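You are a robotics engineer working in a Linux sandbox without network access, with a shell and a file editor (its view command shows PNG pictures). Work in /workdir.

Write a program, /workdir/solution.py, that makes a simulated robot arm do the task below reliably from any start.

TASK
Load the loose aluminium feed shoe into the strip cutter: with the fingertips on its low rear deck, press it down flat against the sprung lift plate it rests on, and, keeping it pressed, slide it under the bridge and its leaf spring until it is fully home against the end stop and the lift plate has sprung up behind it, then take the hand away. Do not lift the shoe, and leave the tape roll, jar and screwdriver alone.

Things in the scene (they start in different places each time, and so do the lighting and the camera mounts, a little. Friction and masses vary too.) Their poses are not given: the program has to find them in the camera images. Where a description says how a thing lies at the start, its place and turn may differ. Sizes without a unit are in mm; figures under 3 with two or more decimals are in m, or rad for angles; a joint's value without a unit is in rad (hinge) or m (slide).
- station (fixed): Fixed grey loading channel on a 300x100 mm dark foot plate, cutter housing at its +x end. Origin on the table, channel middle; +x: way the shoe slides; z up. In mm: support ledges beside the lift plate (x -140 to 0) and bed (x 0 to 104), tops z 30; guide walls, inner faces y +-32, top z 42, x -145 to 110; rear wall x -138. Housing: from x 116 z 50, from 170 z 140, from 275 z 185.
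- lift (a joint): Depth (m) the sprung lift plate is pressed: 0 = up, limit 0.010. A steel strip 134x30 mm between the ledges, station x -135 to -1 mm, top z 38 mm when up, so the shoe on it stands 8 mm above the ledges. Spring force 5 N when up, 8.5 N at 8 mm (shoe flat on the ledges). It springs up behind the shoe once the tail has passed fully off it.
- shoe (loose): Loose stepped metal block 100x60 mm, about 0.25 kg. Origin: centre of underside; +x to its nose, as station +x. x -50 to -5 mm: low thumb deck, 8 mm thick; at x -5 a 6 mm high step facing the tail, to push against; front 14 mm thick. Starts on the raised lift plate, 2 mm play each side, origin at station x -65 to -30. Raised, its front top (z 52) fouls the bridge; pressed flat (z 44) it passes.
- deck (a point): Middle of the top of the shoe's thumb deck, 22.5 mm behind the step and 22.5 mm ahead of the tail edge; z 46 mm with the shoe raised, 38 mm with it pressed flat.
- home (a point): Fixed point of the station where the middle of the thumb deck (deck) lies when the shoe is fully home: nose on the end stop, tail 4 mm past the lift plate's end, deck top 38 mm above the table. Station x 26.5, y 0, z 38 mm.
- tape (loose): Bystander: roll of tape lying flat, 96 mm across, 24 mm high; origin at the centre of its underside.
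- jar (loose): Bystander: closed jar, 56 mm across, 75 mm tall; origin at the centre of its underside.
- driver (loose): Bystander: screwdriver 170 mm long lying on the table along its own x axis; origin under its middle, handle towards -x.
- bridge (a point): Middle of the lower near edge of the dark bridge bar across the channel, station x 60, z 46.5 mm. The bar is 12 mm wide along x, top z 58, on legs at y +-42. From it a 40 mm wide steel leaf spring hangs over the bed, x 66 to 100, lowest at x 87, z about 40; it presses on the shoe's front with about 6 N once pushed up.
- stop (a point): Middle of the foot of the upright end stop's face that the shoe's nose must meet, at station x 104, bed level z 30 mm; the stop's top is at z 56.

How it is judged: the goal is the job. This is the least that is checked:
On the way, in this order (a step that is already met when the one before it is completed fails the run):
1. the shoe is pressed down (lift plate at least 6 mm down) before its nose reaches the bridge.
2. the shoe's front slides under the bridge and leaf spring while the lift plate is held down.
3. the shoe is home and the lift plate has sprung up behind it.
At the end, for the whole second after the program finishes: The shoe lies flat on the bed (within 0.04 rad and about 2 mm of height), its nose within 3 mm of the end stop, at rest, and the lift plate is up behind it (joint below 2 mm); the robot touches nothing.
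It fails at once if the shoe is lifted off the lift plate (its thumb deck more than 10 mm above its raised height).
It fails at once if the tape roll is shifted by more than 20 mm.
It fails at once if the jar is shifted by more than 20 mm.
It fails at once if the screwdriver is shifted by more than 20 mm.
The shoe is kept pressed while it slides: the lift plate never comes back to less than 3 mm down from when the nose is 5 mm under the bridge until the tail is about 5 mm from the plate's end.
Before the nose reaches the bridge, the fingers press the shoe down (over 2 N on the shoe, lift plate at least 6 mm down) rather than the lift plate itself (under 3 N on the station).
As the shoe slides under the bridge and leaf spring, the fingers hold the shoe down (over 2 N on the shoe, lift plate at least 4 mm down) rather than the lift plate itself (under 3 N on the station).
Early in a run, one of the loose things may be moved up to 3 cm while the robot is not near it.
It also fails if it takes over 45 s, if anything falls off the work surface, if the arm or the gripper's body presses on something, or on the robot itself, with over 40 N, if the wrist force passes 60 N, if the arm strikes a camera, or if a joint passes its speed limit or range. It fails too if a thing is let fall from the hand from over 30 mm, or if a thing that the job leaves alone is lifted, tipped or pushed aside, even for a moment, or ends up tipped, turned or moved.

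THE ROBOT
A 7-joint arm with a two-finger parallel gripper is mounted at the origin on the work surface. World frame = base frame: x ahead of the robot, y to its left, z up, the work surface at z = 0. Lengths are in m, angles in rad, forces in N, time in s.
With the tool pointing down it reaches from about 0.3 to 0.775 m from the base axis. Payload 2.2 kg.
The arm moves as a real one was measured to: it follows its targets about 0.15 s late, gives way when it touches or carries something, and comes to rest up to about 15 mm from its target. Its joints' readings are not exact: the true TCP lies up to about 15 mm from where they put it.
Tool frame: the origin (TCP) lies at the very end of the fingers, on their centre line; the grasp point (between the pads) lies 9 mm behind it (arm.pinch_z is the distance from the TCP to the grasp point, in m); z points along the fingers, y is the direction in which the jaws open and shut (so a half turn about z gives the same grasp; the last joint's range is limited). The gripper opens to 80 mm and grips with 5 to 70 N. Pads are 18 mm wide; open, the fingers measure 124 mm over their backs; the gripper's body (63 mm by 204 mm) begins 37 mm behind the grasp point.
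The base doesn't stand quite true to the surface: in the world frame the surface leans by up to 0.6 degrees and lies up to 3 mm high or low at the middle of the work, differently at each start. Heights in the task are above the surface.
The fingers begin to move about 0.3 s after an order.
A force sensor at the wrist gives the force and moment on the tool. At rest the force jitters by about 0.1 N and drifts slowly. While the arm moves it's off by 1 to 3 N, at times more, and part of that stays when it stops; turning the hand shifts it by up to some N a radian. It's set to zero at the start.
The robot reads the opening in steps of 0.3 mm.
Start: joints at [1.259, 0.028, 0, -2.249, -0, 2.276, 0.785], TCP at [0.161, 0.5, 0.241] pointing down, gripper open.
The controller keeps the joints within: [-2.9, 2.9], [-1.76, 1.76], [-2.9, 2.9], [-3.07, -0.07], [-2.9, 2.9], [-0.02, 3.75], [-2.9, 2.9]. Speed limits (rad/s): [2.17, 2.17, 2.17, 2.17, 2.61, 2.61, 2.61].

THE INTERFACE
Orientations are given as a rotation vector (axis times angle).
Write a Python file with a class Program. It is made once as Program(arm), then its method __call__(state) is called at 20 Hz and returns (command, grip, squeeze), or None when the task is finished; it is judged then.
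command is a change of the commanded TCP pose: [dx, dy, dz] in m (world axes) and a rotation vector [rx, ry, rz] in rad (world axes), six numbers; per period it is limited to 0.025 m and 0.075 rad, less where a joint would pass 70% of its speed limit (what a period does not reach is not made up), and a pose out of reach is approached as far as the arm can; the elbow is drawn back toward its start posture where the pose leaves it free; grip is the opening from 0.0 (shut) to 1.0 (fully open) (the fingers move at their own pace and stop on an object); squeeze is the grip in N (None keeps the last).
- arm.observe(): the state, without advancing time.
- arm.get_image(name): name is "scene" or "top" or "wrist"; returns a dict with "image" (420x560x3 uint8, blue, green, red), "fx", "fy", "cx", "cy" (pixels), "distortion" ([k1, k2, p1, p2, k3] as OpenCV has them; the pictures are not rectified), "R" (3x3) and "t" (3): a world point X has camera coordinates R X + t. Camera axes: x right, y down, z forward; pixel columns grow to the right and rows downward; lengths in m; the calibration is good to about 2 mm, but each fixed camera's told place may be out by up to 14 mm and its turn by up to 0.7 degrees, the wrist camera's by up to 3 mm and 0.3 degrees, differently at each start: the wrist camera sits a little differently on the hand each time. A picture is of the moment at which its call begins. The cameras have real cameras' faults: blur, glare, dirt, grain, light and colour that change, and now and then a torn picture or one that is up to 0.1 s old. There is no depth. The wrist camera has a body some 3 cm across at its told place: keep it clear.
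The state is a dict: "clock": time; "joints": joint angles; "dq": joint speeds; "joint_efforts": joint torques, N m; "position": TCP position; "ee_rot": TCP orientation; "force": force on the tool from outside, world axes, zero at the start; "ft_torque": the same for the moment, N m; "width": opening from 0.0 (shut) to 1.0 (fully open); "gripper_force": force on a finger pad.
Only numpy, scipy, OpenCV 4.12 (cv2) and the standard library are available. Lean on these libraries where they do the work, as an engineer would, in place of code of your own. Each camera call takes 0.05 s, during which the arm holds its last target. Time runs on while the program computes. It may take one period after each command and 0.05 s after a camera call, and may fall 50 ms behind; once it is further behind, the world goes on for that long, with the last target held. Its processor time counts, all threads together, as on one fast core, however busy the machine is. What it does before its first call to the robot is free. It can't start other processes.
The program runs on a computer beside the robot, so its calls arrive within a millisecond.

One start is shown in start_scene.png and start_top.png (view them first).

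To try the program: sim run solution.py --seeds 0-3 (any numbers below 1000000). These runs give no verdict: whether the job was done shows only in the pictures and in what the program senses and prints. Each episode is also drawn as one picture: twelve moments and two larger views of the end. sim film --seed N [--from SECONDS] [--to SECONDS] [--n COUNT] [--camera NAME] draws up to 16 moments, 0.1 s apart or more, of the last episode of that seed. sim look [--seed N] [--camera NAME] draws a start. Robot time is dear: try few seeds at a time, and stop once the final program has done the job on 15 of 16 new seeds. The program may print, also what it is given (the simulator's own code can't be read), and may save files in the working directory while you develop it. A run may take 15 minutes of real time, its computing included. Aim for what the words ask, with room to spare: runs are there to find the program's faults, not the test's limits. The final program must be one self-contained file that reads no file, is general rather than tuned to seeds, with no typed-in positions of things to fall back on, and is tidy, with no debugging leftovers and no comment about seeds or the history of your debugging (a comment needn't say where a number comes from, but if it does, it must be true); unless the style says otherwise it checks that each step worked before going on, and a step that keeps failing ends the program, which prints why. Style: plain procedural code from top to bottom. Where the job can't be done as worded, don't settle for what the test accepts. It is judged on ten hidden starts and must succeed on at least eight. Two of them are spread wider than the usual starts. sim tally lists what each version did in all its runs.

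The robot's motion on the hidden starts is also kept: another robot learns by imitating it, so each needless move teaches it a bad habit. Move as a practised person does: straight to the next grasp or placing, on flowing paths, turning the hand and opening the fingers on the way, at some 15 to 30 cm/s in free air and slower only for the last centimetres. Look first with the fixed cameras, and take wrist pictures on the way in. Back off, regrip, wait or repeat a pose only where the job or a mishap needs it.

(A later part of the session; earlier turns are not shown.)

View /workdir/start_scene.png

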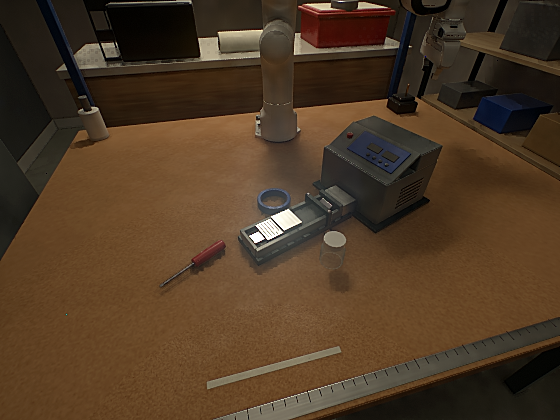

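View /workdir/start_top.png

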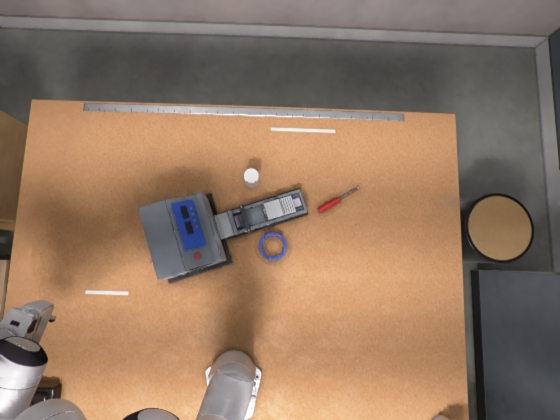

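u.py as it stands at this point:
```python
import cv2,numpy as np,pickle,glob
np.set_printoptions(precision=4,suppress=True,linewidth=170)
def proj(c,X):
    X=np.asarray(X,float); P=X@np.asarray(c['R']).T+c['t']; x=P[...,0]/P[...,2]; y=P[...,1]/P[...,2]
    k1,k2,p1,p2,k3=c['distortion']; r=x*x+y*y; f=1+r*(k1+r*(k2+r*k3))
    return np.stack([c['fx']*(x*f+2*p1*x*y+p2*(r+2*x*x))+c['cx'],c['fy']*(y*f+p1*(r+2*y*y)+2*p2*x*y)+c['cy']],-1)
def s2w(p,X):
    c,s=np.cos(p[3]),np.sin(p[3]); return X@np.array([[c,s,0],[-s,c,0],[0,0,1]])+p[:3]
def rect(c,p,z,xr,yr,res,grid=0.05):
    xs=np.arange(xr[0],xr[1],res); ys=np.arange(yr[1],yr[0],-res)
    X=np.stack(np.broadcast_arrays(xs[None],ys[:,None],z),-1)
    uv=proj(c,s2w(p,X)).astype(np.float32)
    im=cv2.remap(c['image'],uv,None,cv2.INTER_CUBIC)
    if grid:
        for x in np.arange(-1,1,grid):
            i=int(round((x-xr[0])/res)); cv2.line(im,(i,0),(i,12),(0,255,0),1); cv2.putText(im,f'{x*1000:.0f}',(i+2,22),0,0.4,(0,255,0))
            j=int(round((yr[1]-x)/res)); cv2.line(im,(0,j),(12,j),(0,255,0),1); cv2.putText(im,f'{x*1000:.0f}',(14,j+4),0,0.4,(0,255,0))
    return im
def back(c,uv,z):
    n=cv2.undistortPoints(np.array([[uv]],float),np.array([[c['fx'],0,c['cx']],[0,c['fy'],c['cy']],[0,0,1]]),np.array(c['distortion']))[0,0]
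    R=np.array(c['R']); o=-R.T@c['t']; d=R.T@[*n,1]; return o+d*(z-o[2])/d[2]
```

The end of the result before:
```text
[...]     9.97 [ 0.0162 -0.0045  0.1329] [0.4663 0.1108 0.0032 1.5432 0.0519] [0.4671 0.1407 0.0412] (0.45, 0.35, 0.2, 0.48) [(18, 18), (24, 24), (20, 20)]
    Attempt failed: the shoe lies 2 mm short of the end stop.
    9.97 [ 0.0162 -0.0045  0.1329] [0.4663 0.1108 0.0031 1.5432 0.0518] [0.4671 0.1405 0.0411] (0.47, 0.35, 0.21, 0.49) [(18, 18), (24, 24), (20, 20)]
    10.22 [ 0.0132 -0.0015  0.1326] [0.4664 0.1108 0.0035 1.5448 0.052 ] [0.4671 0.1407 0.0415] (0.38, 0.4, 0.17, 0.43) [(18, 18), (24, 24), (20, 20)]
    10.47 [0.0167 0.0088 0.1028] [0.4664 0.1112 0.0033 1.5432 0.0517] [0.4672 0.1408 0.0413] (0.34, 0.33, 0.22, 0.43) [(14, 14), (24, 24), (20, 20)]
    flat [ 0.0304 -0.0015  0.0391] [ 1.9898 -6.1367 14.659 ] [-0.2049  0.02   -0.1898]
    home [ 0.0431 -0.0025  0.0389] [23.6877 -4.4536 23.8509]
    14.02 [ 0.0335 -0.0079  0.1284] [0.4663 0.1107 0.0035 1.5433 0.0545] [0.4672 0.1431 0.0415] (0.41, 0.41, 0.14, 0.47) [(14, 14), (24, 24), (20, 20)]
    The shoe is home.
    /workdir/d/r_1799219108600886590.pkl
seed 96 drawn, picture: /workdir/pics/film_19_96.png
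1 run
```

```bash
cd /workdir; python3 -c "
from u import *
rows=[]
for f in sorted(glob.glob('d/r_*'))[-4:]:
    e=pickle.load(open(f,'rb')); c=proj(e['first'],s2w(e['pose'],np.array([-.09,-.02,.03]))).astype(int)
    cr=[cv2.resize(e[k]['image'][c[1]-65:c[1]+65,c[0]-100:c[0]+90],None,fx=3,fy=3,interpolation=cv2.INTER_CUBIC) for k in('first','last')]
    g=[cv2.normalize(x.mean(2),None,0,255,cv2.NORM_MINMAX).astype(np.uint8) for x in cr]
    rows.append(np.hstack(cr+[cv2.merge([g[0],g[0],g[1]])]))
cv2.imwrite('m.png',np.vstack(rows))"
cat head.py vis.py mot.py | grep -v '#DBG' > solution.py; grep -n DBG solution.py; awk 'length>120' solution.py; cat solution.py
```

View /workdir/m.png

```text
        seen = ((pixels > 4) & (pixels < (grey.shape[1] - 4, clear_rows))).all(axis=(1, 2, 3)) & np.isin(kinds, list(needed))
"""Load the feed shoe into the strip cutter: press it flat, slide it home, take the hand away.

Lengths are in m, angles in rad, forces in N. A station pose is [x, y, z, yaw] in the world as the
arm's joints report it; "shoe_x" is the station x of the shoe's origin.
"""
from types import SimpleNamespace

import cv2
import numpy as np
from scipy.optimize import least_squares
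from scipy.spatial.transform import Rotation

cv2.setNumThreads(1)

# Station and shoe
WALL_TOP, WALL_OUTSIDE = 0.042, 0.042
SCREW_X, SCREW_Y, SCREW_TOP, SCREW_RADIUS = 0.066, 0.043, 0.060, 0.004     # two bright heads on the bridge
DECK_RAISED, DECK_FLAT = 0.046, 0.038
GROOVES = np.arange(-0.044, -0.011, 0.008)      # dark lines across the deck, shoe x
SHOE_AT_BRIDGE, SHOE_HOME = 0.010, 0.054
SHOE_RANGE = (-0.095, 0.062)                    # where the channel has room for the shoe

# Vision
FINGER_ROW = 325                                # the fingers fill the wrist picture below this row
MIN_STATION_SCORE, SURE_STATION_SCORE = 0.85, 1.2
MIN_SCREW_CONTRAST, MIN_DECK_CONTRAST = 0.08, 0.02

# Motion
PERIOD, ARM_LAG = 0.05, 0.17                    # s
LOOKOUTS = [(0.0, 0.0, 0.235), (-0.01, 0.0, 0.29), (0.01, 0.04, 0.25)]      # station points that overlook the channel
PRESS_X = -0.022                                # shoe x for the fingertips: on the deck, clear of the step
HOVER = 0.010                                   # height above the deck at which force takes over from sight
TRAVEL_SPEED, APPROACH_SPEED, SLIDE_SPEED, TOUCH_SPEED = 0.28, 0.18, 0.07, 0.035
ACCELERATION, BRAKING = 0.6, 0.2
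GRIP_FORCE, PRESS_FORCE, FLAT_FORCE, JAM_FORCE = 30.0, 20.0, 13.0, 30.0
FORCE_GAIN = 0.0018                             # m/s per N of force error
SEAT_FORCES = (10.0, 18.0, 24.0)                # push against the end stop in the first and any later attempts

# ---------------------------------------------------------------- geometry

def station_axes(pose):
    return Rotation.from_euler("z", pose[3]).as_matrix()


def to_world(pose, points):
    return np.asarray(points) @ station_axes(pose).T + pose[:3]


def to_station(pose, points):
    return (np.asarray(points) - pose[:3]) @ station_axes(pose)


def take_picture(arm, name):
    """An undistorted picture and its 3x4 projection matrix."""
    shot = arm.get_image(name)
    lens = np.array([[shot["fx"], 0, shot["cx"]], [0, shot["fy"], shot["cy"]], [0, 0, 1]])
    image = cv2.undistort(shot["image"], lens, np.asarray(shot["distortion"]))
    return image.astype(np.float32), lens @ np.column_stack([shot["R"], shot["t"]])


def project(camera, points):
    pixels = points @ camera[:, :3].T + camera[:, 3]
    return pixels[..., :2] / pixels[..., 2:]


def plan_view(image, camera, pose, corner, size, cell):
    """The picture laid on a level plane of the frame `pose`: columns along x, rows along y."""
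    axes = station_axes(pose)
    plane = np.column_stack([axes[:, 0] * cell, axes[:, 1] * cell, to_world(pose, corner)])
    warp = camera @ np.vstack([plane, [0, 0, 1]])
    return cv2.warpPerspective(image, warp, size, flags=cv2.INTER_LINEAR | cv2.WARP_INVERSE_MAP,
                               borderMode=cv2.BORDER_REPLICATE)


def box(x, y, x0, x1, y0, y1, cell):
    """Share of each cell centred at (x, y) that the rectangle covers."""
    along = np.clip(np.minimum(x - x0, x1 - x) / cell + 0.5, 0, 1)
    across = np.clip(np.minimum(y - y0, y1 - y) / cell + 0.5, 0, 1)
    return (along * across).astype(np.float32)


# ---------------------------------------------------------------- fixed cameras

def match_station(image, camera):
    """Best (score, pose) for the grey channel, grey housing and blue panel on the warm table."""
    cell, corner, size = 0.010, (0.0, -0.7), (105, 140)
    blue, _, red = cv2.split(cv2.GaussianBlur(image, (0, 0), 1.2))
    warmth = (red - blue) / (red + blue + 20)
    low, high = (plan_view(warmth, camera, np.zeros(4), (*corner, z), size, cell) for z in (0.035, 0.165))
    table = max(np.median(low[20:-20, 15:-20]), 0.02)
    grey_low, grey_high = (np.clip((1 - view / table) / 0.8, 0, 1) for view in (low, high))
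    blue_high = np.clip(-high / 0.35, 0, 1)

    radius = np.hypot(corner[0] + cell * np.arange(size[0]), corner[1] + cell * np.arange(size[1])[:, None])
    in_reach = ((radius > 0.27) & (radius < 0.82)).astype(np.uint8)

    grid = np.arange(-18, 19) * cell
    best = (-np.inf, None)
    for yaw in np.radians(np.arange(0, 360, 5)):
        cos, sin = np.cos(yaw), np.sin(yaw)
        x, y = grid * cos + grid[:, None] * sin, grid[:, None] * cos - grid * sin
        channel = box(x, y, -0.15, 0.15, -0.05, 0.05, cell)
        border = box(x, y, -0.175, 0.12, -0.075, 0.075, cell) * (1 - channel)
        roof = box(x, y, -0.09, 0.09, -0.11, 0.11, cell)            # about station x 0.265
        panel = box(x, y, -0.07, 0.0, -0.095, 0.055, cell)
        around_panel = roof * (1 - panel)
        housing = cv2.filter2D(grey_high, -1, roof / roof.sum())
        housing += cv2.filter2D(blue_high, -1, panel / panel.sum() - around_panel / around_panel.sum())
        shift = np.array([[1, 0, -0.265 * cos / cell], [0, 1, -0.265 * sin / cell]])
        score = np.minimum(*(cv2.filter2D(grey_low, -1, channel / channel.sum() - side / side.sum())
                             for side in (border * (y > 0), border * (y < 0))))
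        score += 0.5 * cv2.warpAffine(housing, shift, size)
        _, peak, _, at = cv2.minMaxLoc(score, in_reach)
        if peak > best[0]:
            best = (peak, np.array([*(np.array(at) * cell + corner), 0.0, yaw]))
    return best


# ---------------------------------------------------------------- wrist camera

def match_screws(grey, camera, pose):
    """Best (contrast, x, y) near `pose` for the bridge's two screw heads. Whole numbers are mm."""
    reach, pad_x, pad_y = 55, 8, 48
    corner = (SCREW_X - 0.001 * (reach + pad_x), -0.001 * (reach + pad_y), SCREW_TOP)
    span = 2 * reach + 1
    view = plan_view(grey, camera, pose, corner, (span + 2 * pad_x, span + 2 * pad_y), 0.001)
    head, flank, bar = cv2.blur(view, (5, 5)), cv2.blur(view, (1, 5)), cv2.blur(view, (7, 11))

    def at(layer, x, y):
        return layer[pad_y + y:pad_y + y + span, pad_x + x:pad_x + x + span]

    contrasts = []
    for side in (-1, 1):
        y = side * round(1000 * SCREW_Y)
        around = np.maximum((at(flank, -5, y) + at(flank, 5, y)) / 2, at(bar, 0, y - 12 * side))
        contrasts.append(at(head, 0, y) - around)
    _, peak, _, (col, row) = cv2.minMaxLoc(np.minimum(*contrasts))
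    return peak, 0.001 * (col - reach), 0.001 * (row - reach)


def match_deck(grey, camera, pose, deck_z, reach):
    """Best (contrast, shoe_x, y) along the channel for the deck's grooves and tail. Whole numbers are mm."""
    pad_x, pad_y = 58, 28
    corner = (SHOE_RANGE[0] - 0.001 * pad_x, -0.001 * (reach + pad_y), deck_z)
    length = round(1000 * np.ptp(SHOE_RANGE))
    view = plan_view(grey, camera, pose, corner, (length + pad_x, 2 * (reach + pad_y) + 1), 0.001)

    def beside_plate(layer):
        layer = cv2.blur(layer, (2, 9))
        return (np.roll(layer, 20, axis=0) + np.roll(layer, -20, axis=0)) / 2

    def at(layer, columns):
        return np.array([layer[pad_y:-pad_y, pad_x + x:pad_x + x + length] for x in columns])

    lines = cv2.morphologyEx(cv2.blur(view, (1, 5)), cv2.MORPH_BLACKHAT, np.ones((1, 5)))
    lines = np.minimum(cv2.blur(lines, (2, 31)), beside_plate(lines))
    columns = np.round(1000 * GROOVES).astype(int)
    grooves = at(lines, columns)
    contrast = (grooves.mean(axis=0) + grooves.min(axis=0)) / 2 - at(lines, columns[:-1] + 4).mean(axis=0)

    # A shadow can pass for a groove and shift the match by one; the bright tail over the dark ledges settles it.
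    sides = beside_plate(view)
    tail = at(sides, [-47, -46]).max(axis=0) - at(sides, range(-57, -51)).max(axis=0)
    score = contrast * np.interp(tail, [0.0, 0.3], [0.3, 1.0])
    _, peak, _, (col, row) = cv2.minMaxLoc(score)
    return peak, SHOE_RANGE[0] + 0.001 * (col - 0.5), 0.001 * (row - reach)


def channel_marks(shoe_x, deck_z):
    """Short pieces of the walls' outer edges, screw rims and grooves: centres, normals and kinds."""
    marks = []
    for side in (-1, 1):
        marks += [(x, side * WALL_OUTSIDE, WALL_TOP, 0, side, "wall") for x in np.arange(-0.130, 0.051, 0.010)]
        for angle in np.arange(12) * np.pi / 6:
            cos, sin = np.cos(angle), np.sin(angle)
            marks.append((SCREW_X + SCREW_RADIUS * cos, side * SCREW_Y + SCREW_RADIUS * sin, SCREW_TOP,
                          cos, sin, "screw"))
    for y in np.arange(-0.018, 0.019, 0.012):
        marks += [(shoe_x + x, y, deck_z, 1, 0, "groove") for x in GROOVES]
    centres = np.array([mark[:3] for mark in marks])
    normals = np.array([(*mark[3:5], 0.0) for mark in marks])
    return centres, normals, np.array([mark[5] for mark in marks])


def fit_channel(grey, tone, camera, pose, shoe_x, deck_z, clear_rows, with_bridge):
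    """Refine a close pose and shoe_x on the picture's edges. Returns both, or None on a poor fit.

    Without the bridge nothing tells where the station lies along its own x, so that is held.
    """
    layers = cv2.merge([grey, tone])
    eye = -np.linalg.solve(camera[:, :3], camera[:, 3])
    ties = np.array([0.01 if with_bridge else 3.0, 0.01, 0.03, 0.002, 0.01])
    needed = {"wall": 0.6, "groove": 0.6}       # share of the marks in view that must agree with the fit
    if with_bridge:
        needed["screw"] = 0.4
    for window in (0.0038, 0.0025):
        centres, normals, kinds = channel_marks(shoe_x, deck_z)
        tangents = np.cross([0, 0, 1], normals) * np.where(kinds == "screw", 0.2, 1)[:, None]
        along, across = np.linspace(-0.005, 0.005, 9), np.arange(-window - 0.0016, window + 0.0017, 0.0004)
        patches = (centres[:, None, None] + tangents[:, None, None] * along[:, None, None]
                   + normals[:, None, None] * across[:, None])
        pixels = project(camera, to_world(pose, patches)).astype(np.float32)
        seen = ((pixels > 4) & (pixels < (grey.shape[1] - 4, clear_rows))).all(axis=(1, 2, 3)) & np.isin(kinds, list(needed))
        strips = cv2.remap(layers, pixels.reshape(-1, len(across), 2), None, cv2.INTER_LINEAR)
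        strips = strips.reshape(pixels.shape).mean(axis=1)
        profiles = np.where(kinds[:, None] == "wall", strips[..., 1], strips[..., 0])
        dark_line = np.minimum(profiles[:, :-8], profiles[:, 8:]) - profiles[:, 4:-4]
        falling_edge = profiles[:, 3:-5] - profiles[:, 5:-3]
        response = np.where(kinds[:, None] == "groove", dark_line, falling_edge)
        crest = (response > 0.35 * response.max(axis=1, keepdims=True)) & (response >= np.roll(response, -1, axis=1))
        peak = np.where(kinds == "wall", crest.argmax(axis=1), response.argmax(axis=1))  # not the foot plate beyond
        found = seen & (response.max(axis=1) > 0.03) & (peak > 0) & (peak < response.shape[1] - 1)
        if found.sum() < 15:
            return None
        origin = to_station(pose, eye)
        rays = (centres + normals * across[4:-4][peak, None] - origin)[found]

        def misfit(change):
            """Gaps in mm between the marks and the rays they were seen along, then ties to no change."""
            start, heading = to_station(change, origin), rays @ station_axes(change)
            hits = start + heading * ((centres[found, 2] - start[2]) / heading[:, 2])[:, None]
            hits[kinds[found] == "groove", 0] -= change[4]
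            return 1000 * np.append(np.sum((hits - centres[found]) * normals[found], axis=1), change * ties)

        fit = least_squares(misfit, np.zeros(5), loss="soft_l1", f_scale=0.4, x_scale=[1, 1, 3, 10, 1], max_nfev=15)
        pose, shoe_x = np.append(to_world(pose, fit.x[:3]), pose[3] + fit.x[3]), shoe_x + fit.x[4]
    agreeing = kinds[found][abs(fit.fun[:-5]) < 0.8]
    for kind, share in needed.items():
        if np.sum(agreeing == kind) < max(8, share * np.sum(kinds[seen] == kind)):
            return None
    return pose, shoe_x


def sight_shoe(arm, pose, deck_z, pose_is_close, fingers_open):
    """One wrist picture: the station's pose and shoe_x, or None if the picture doesn't show them.

    With the bridge in view `pose` may be centimetres out. If it is known to be close, the grooves
    and guide walls are enough.
    """
    image, camera = take_picture(arm, "wrist")
    blue, green, red = cv2.split(np.log(cv2.GaussianBlur(image, (0, 0), 0.6) + 10))
    grey = (blue + green + red) / 3
    tone = 1.5 * blue - 0.5 * red       # low on both the warm table and the dark foot plate
    clear_rows = grey.shape[0] - 4 if fingers_open else FINGER_ROW

    bridges = []
    for turn in np.radians(np.arange(-8, 9, 2)):
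        for rise in (-0.018, -0.006, 0.006, 0.018):
            trial = pose + [0, 0, rise, turn]
            screws, x, y = match_screws(grey, camera, trial)
            if screws > MIN_SCREW_CONTRAST:
                bridges.append((screws, np.append(to_world(trial, [x, y, 0]), trial[3])))
    matches = []
    for screws, trial in sorted(bridges, key=lambda bridge: -bridge[0])[:10]:
        deck, shoe_x, _ = match_deck(grey, camera, trial, deck_z, 2)
        if deck > MIN_DECK_CONTRAST:
            matches.append((screws * deck, trial, shoe_x))
    if matches:
        _, trial, shoe_x = max(matches, key=lambda match: match[0])
        if sighting := fit_channel(grey, tone, camera, trial, shoe_x, deck_z, clear_rows, with_bridge=True):
            return sighting
    if pose_is_close:
        deck, shoe_x, y = match_deck(grey, camera, pose, deck_z, 10)
        if deck > MIN_DECK_CONTRAST:
            trial = np.append(to_world(pose, [0, y, 0]), pose[3])
            return fit_channel(grey, tone, camera, trial, shoe_x, deck_z, clear_rows, with_bridge=False)
    return None

# ---------------------------------------------------------------- motion
# Each step of the job is a generator that yields one command per period.

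class StepFailed(Exception):
    pass


def new_hand(arm, state):
    """The commanded target and what is known of how the arm follows it."""
    position = np.array(state["position"])
    return SimpleNamespace(arm=arm, state=state, target=position, velocity=np.zeros(3), sag=np.zeros(3),
                           times=[state["clock"]], trail=[position], dt=PERIOD, grip=1.0, force_zero=np.zeros(3))


def command(hand, velocity, yaw, turn_speed=0.5):
    """One period at `velocity`, turning the hand to point straight down with its x axis along `yaw`."""
    wanted = Rotation.from_euler("xz", [np.pi, yaw])
    turn = limit(2.0 * (wanted * Rotation.from_rotvec(hand.state["ee_rot"]).inv()).as_rotvec(), turn_speed)
    step = limit(velocity * hand.dt, 0.025)
    hand.velocity, hand.target = velocity, hand.target + step
    hand.times.append(hand.arm.observe()["clock"])
    hand.trail.append(hand.target)
    yield np.append(step, limit(turn * hand.dt, 0.07)), hand.grip, GRIP_FORCE

    hand.dt = PERIOD
    lagging = [np.interp(hand.state["clock"] - ARM_LAG, hand.times, axis) for axis in np.transpose(hand.trail)]
    hand.sag += 0.2 * (hand.state["position"] - lagging - hand.sag)


def limit(vector, length):
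    return vector * min(1.0, length / max(np.linalg.norm(vector), 1e-9))


def steer(hand, heading, speed, yaw, turn_speed=0.5):
    """One period toward `heading` at `speed`, changing velocity gently so that corners are rounded."""
    wanted = limit(heading / PERIOD, speed)
    yield from command(hand, hand.velocity + limit(wanted - hand.velocity, ACCELERATION * hand.dt), yaw, turn_speed)


def braking_speed(distance, end_speed, top_speed):
    return min(top_speed, np.sqrt(end_speed ** 2 + 2 * BRAKING * max(distance, 0.0)))


def contact_force(hand, pose):
    """Force of the fingers on the shoe along the station's axes: (forward, sideways, down)."""
    return (hand.force_zero - hand.state["force"]) @ station_axes(pose) * [1, 1, -1]


def pressing_speed(force):
    """Upward speed that brings the downward force to PRESS_FORCE."""
    return np.clip(FORCE_GAIN * (force[2] - PRESS_FORCE), -TOUCH_SPEED, TOUCH_SPEED)


# ---------------------------------------------------------------- the job

def deck_height(shoe_x):
    """The shoe stands on the raised lift plate until its nose is under the bridge."""
    return DECK_RAISED if shoe_x < SHOE_AT_BRIDGE + 0.003 else DECK_FLAT


def press_point(pose, shoe_x):
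    return to_world(pose, [shoe_x + PRESS_X, 0, deck_height(shoe_x)])


def look(hand, pose, shoe_x, pose_is_close):
    hand.dt += PERIOD       # the next step makes up for the period that the picture takes
    sighting = sight_shoe(hand.arm, pose, deck_height(shoe_x), pose_is_close, hand.state["width"] > 0.9)
    return sighting


def find_station(arm):
    """The station's rough pose from the top camera; the scene camera may overrule a weak match."""
    for _ in range(3):
        score, pose = match_station(*take_picture(arm, "top"))
        if score < SURE_STATION_SCORE:
            other_score, other = match_station(*take_picture(arm, "scene"))
            if other_score > score and (score < MIN_STATION_SCORE or np.linalg.norm(other[:2] - pose[:2]) > 0.08):
                score, pose = other_score, other
        if score >= MIN_STATION_SCORE:
            return pose
    raise StepFailed("the fixed cameras don't show the station")


def travel_to_station(hand, pose):
    """Cross to above the channel, higher than the housing, turning the hand on the way."""
    goal = to_world(pose, LOOKOUTS[0])
    while (distance := np.linalg.norm(goal - hand.target)) > 0.04:
        speed = braking_speed(distance - 0.04, 0.16, TRAVEL_SPEED)
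        yield from steer(hand, goal - hand.target, speed, pose[3], 0.1 + 2 * np.linalg.norm(hand.velocity))


def approach_deck(hand, pose, shoe_x):
    """Come down to just above the deck, shutting the fingers and correcting the aim by wrist pictures.

    A picture may be stale or torn, so the hand only goes all the way down once two of them agree.
    Returns the station's pose and shoe_x.
    """
    seen_at, confirmed, pictures, next_picture, free_forces = [], False, 0, 0.0, []
    deadline = hand.state["clock"] + 8.0
    while hand.state["clock"] < deadline:
        offset = hand.state["position"] - press_point(pose, shoe_x)
        if hand.state["clock"] >= next_picture and (offset[2] > 0.06 or not confirmed):
            pictures, next_picture = pictures + 1, hand.state["clock"] + 0.24
            if sighting := look(hand, pose, shoe_x, pose_is_close=bool(seen_at)):
                agrees = any(np.linalg.norm(press_point(*sighting) - point) < 0.005 for point in seen_at[-2:])
                if agrees or not confirmed:
                    pose, shoe_x = sighting
                confirmed, hand.grip = confirmed or agrees, 0.0
                seen_at.append(press_point(*sighting))

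        if confirmed or (seen_at and pictures < 4):
            nearly_shut = hand.state["width"] < 0.4
            hover = press_point(pose, shoe_x) + [0, 0, HOVER if nearly_shut else 3 * HOVER]
            gap = hover - hand.sag - hand.target
            if confirmed and nearly_shut and gap[2] > -0.002 and np.linalg.norm(offset[:2]) < 0.007:
                hand.force_zero = np.median(free_forces[-10:], axis=0)
                return pose, shoe_x
            heading = gap + [0, 0, min(np.linalg.norm(gap[:2]), abs(gap[2]) / 2)]     # line up before arriving
            speed = min(APPROACH_SPEED, TOUCH_SPEED + 2.2 * np.linalg.norm(gap))
        else:
            heading = to_world(pose, LOOKOUTS[pictures // 5 % len(LOOKOUTS)]) - hand.target
            speed = braking_speed(np.linalg.norm(heading), 0.0, APPROACH_SPEED)
        free_forces.append(hand.state["force"])
        if np.linalg.norm(hand.state["force"]) > PRESS_FORCE:
            yield from withdraw(hand, pose)
            raise StepFailed("the hand met something on its way to the deck")
        yield from steer(hand, heading, speed, pose[3])
    raise StepFailed("the hand can't get over the deck" if confirmed else "the wrist camera doesn't show the shoe")


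def press_shoe(hand, pose, shoe_x):
    """Press the deck until the force shows that the shoe lies on the ledges."""
    deadline = hand.state["clock"] + 4.0
    while True:
        force, at = contact_force(hand, pose), to_station(pose, hand.state["position"])
        if at[2] < DECK_FLAT - 0.007:
            raise StepFailed("the fingers missed the deck")
        if force[2] > FLAT_FORCE and at[2] < DECK_FLAT + 0.006:
            return
        if hand.state["clock"] > deadline:
            raise StepFailed("the shoe didn't go down flat")
        velocity = [1.5 * (shoe_x + PRESS_X - at[0]), -1.5 * at[1], pressing_speed(force)]
        yield from command(hand, station_axes(pose) @ velocity, pose[3])


def slide_shoe(hand, pose, seat_force):
    """Keep pressing and push along the channel until the end stop brings the shoe to a halt."""
    deadline, speed, progress = hand.state["clock"] + 6.0, 0.0, []
    while True:
        force, at = contact_force(hand, pose), to_station(pose, hand.state["position"])
        progress.append(at[0])
        to_go = SHOE_HOME + PRESS_X - at[0]
        halted = len(progress) >= 5 and progress[-1] - progress[-5] < 0.001 and force[0] > seat_force
        if halted and to_go < 0.007:
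            return
        if force[0] > JAM_FORCE or hand.state["clock"] > deadline:
            raise StepFailed(f"the shoe jammed about {1000 * to_go:.0f} mm short of the end stop")
        if to_go < -0.022:
            raise StepFailed("the fingers slid on without the shoe")
        speed = min(speed + 0.3 * PERIOD, np.clip(1.7 * to_go, TOUCH_SPEED, SLIDE_SPEED))
        sideways = -at[1] - 0.0006 * force[1]       # follow the channel's middle, yielding to its walls
        yield from command(hand, station_axes(pose) @ [speed, sideways, pressing_speed(force)], pose[3])


def withdraw(hand, pose):
    """Ease off push and press together, so that the shoe isn't dragged, and rise clear."""
    at = to_station(pose, hand.state["position"])
    relaxed = to_world(pose, [at[0], to_station(pose, hand.target)[1], at[2]])
    while np.linalg.norm(relaxed - hand.target) > 0.006:
        yield from steer(hand, relaxed - hand.target, 0.08, pose[3])
    clear = relaxed + station_axes(pose) @ [-0.012, 0, 0.10]
    while (distance := np.linalg.norm(clear - hand.target)) > 0.002:
        yield from steer(hand, clear - hand.target, braking_speed(distance, 0.0, APPROACH_SPEED), pose[3])


def read_shoe(hand, pose, shoe_x):
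    """shoe_x by wrist picture, or None. Any reading but "home" must be seen twice."""
    readings = []
    for _ in range(5):
        if sighting := look(hand, pose, shoe_x, pose_is_close=False):
            readings.append(sighting[1])
            if is_home(readings[-1]) or len(readings) == 2:
                return readings[-1]
        for _ in range(2):
            yield from command(hand, np.zeros(3), pose[3])
    return None


def is_home(shoe_x):
    """The nose is on the end stop, which also puts the tail clear of the lift plate."""
    return abs(shoe_x - SHOE_HOME) < 0.002


def load_shoe(hand):
    try:
        pose, shoe_x = find_station(hand.arm), np.mean(SHOE_RANGE)
        yield from travel_to_station(hand, pose)
        for seat_force in SEAT_FORCES:
            pose, shoe_x = yield from approach_deck(hand, pose, shoe_x)
            try:
                yield from press_shoe(hand, pose, shoe_x)
                yield from slide_shoe(hand, pose, seat_force)
                trouble = None
            except StepFailed as reason:
                trouble = str(reason)
            shoe_x = to_station(pose, hand.state["position"])[0] - PRESS_X
            yield from withdraw(hand, pose)
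            reading = yield from read_shoe(hand, pose, shoe_x)
            if reading is not None and is_home(reading):
                print("The shoe is home.")
                return
            if reading is None and trouble is None:
                print("The shoe was felt to reach the end stop, but no picture confirms it.")
                return
            if reading is not None:
                shoe_x = reading
            trouble = trouble or f"the shoe lies {1000 * (SHOE_HOME - shoe_x):.0f} mm short of the end stop"
            print(f"Attempt failed: {trouble}.")
        raise StepFailed(f"{len(SEAT_FORCES)} attempts failed")
    except StepFailed as reason:
        print(f"Stopped: {reason}.")


class Program:
    def __init__(self, arm):
        self.arm = arm
        self.hand = self.steps = None

    def __call__(self, state):
        if self.steps is None:
            self.hand = new_hand(self.arm, state)
            self.steps = load_shoe(self.hand)
        self.hand.state = state
        return next(self.steps, None)
```

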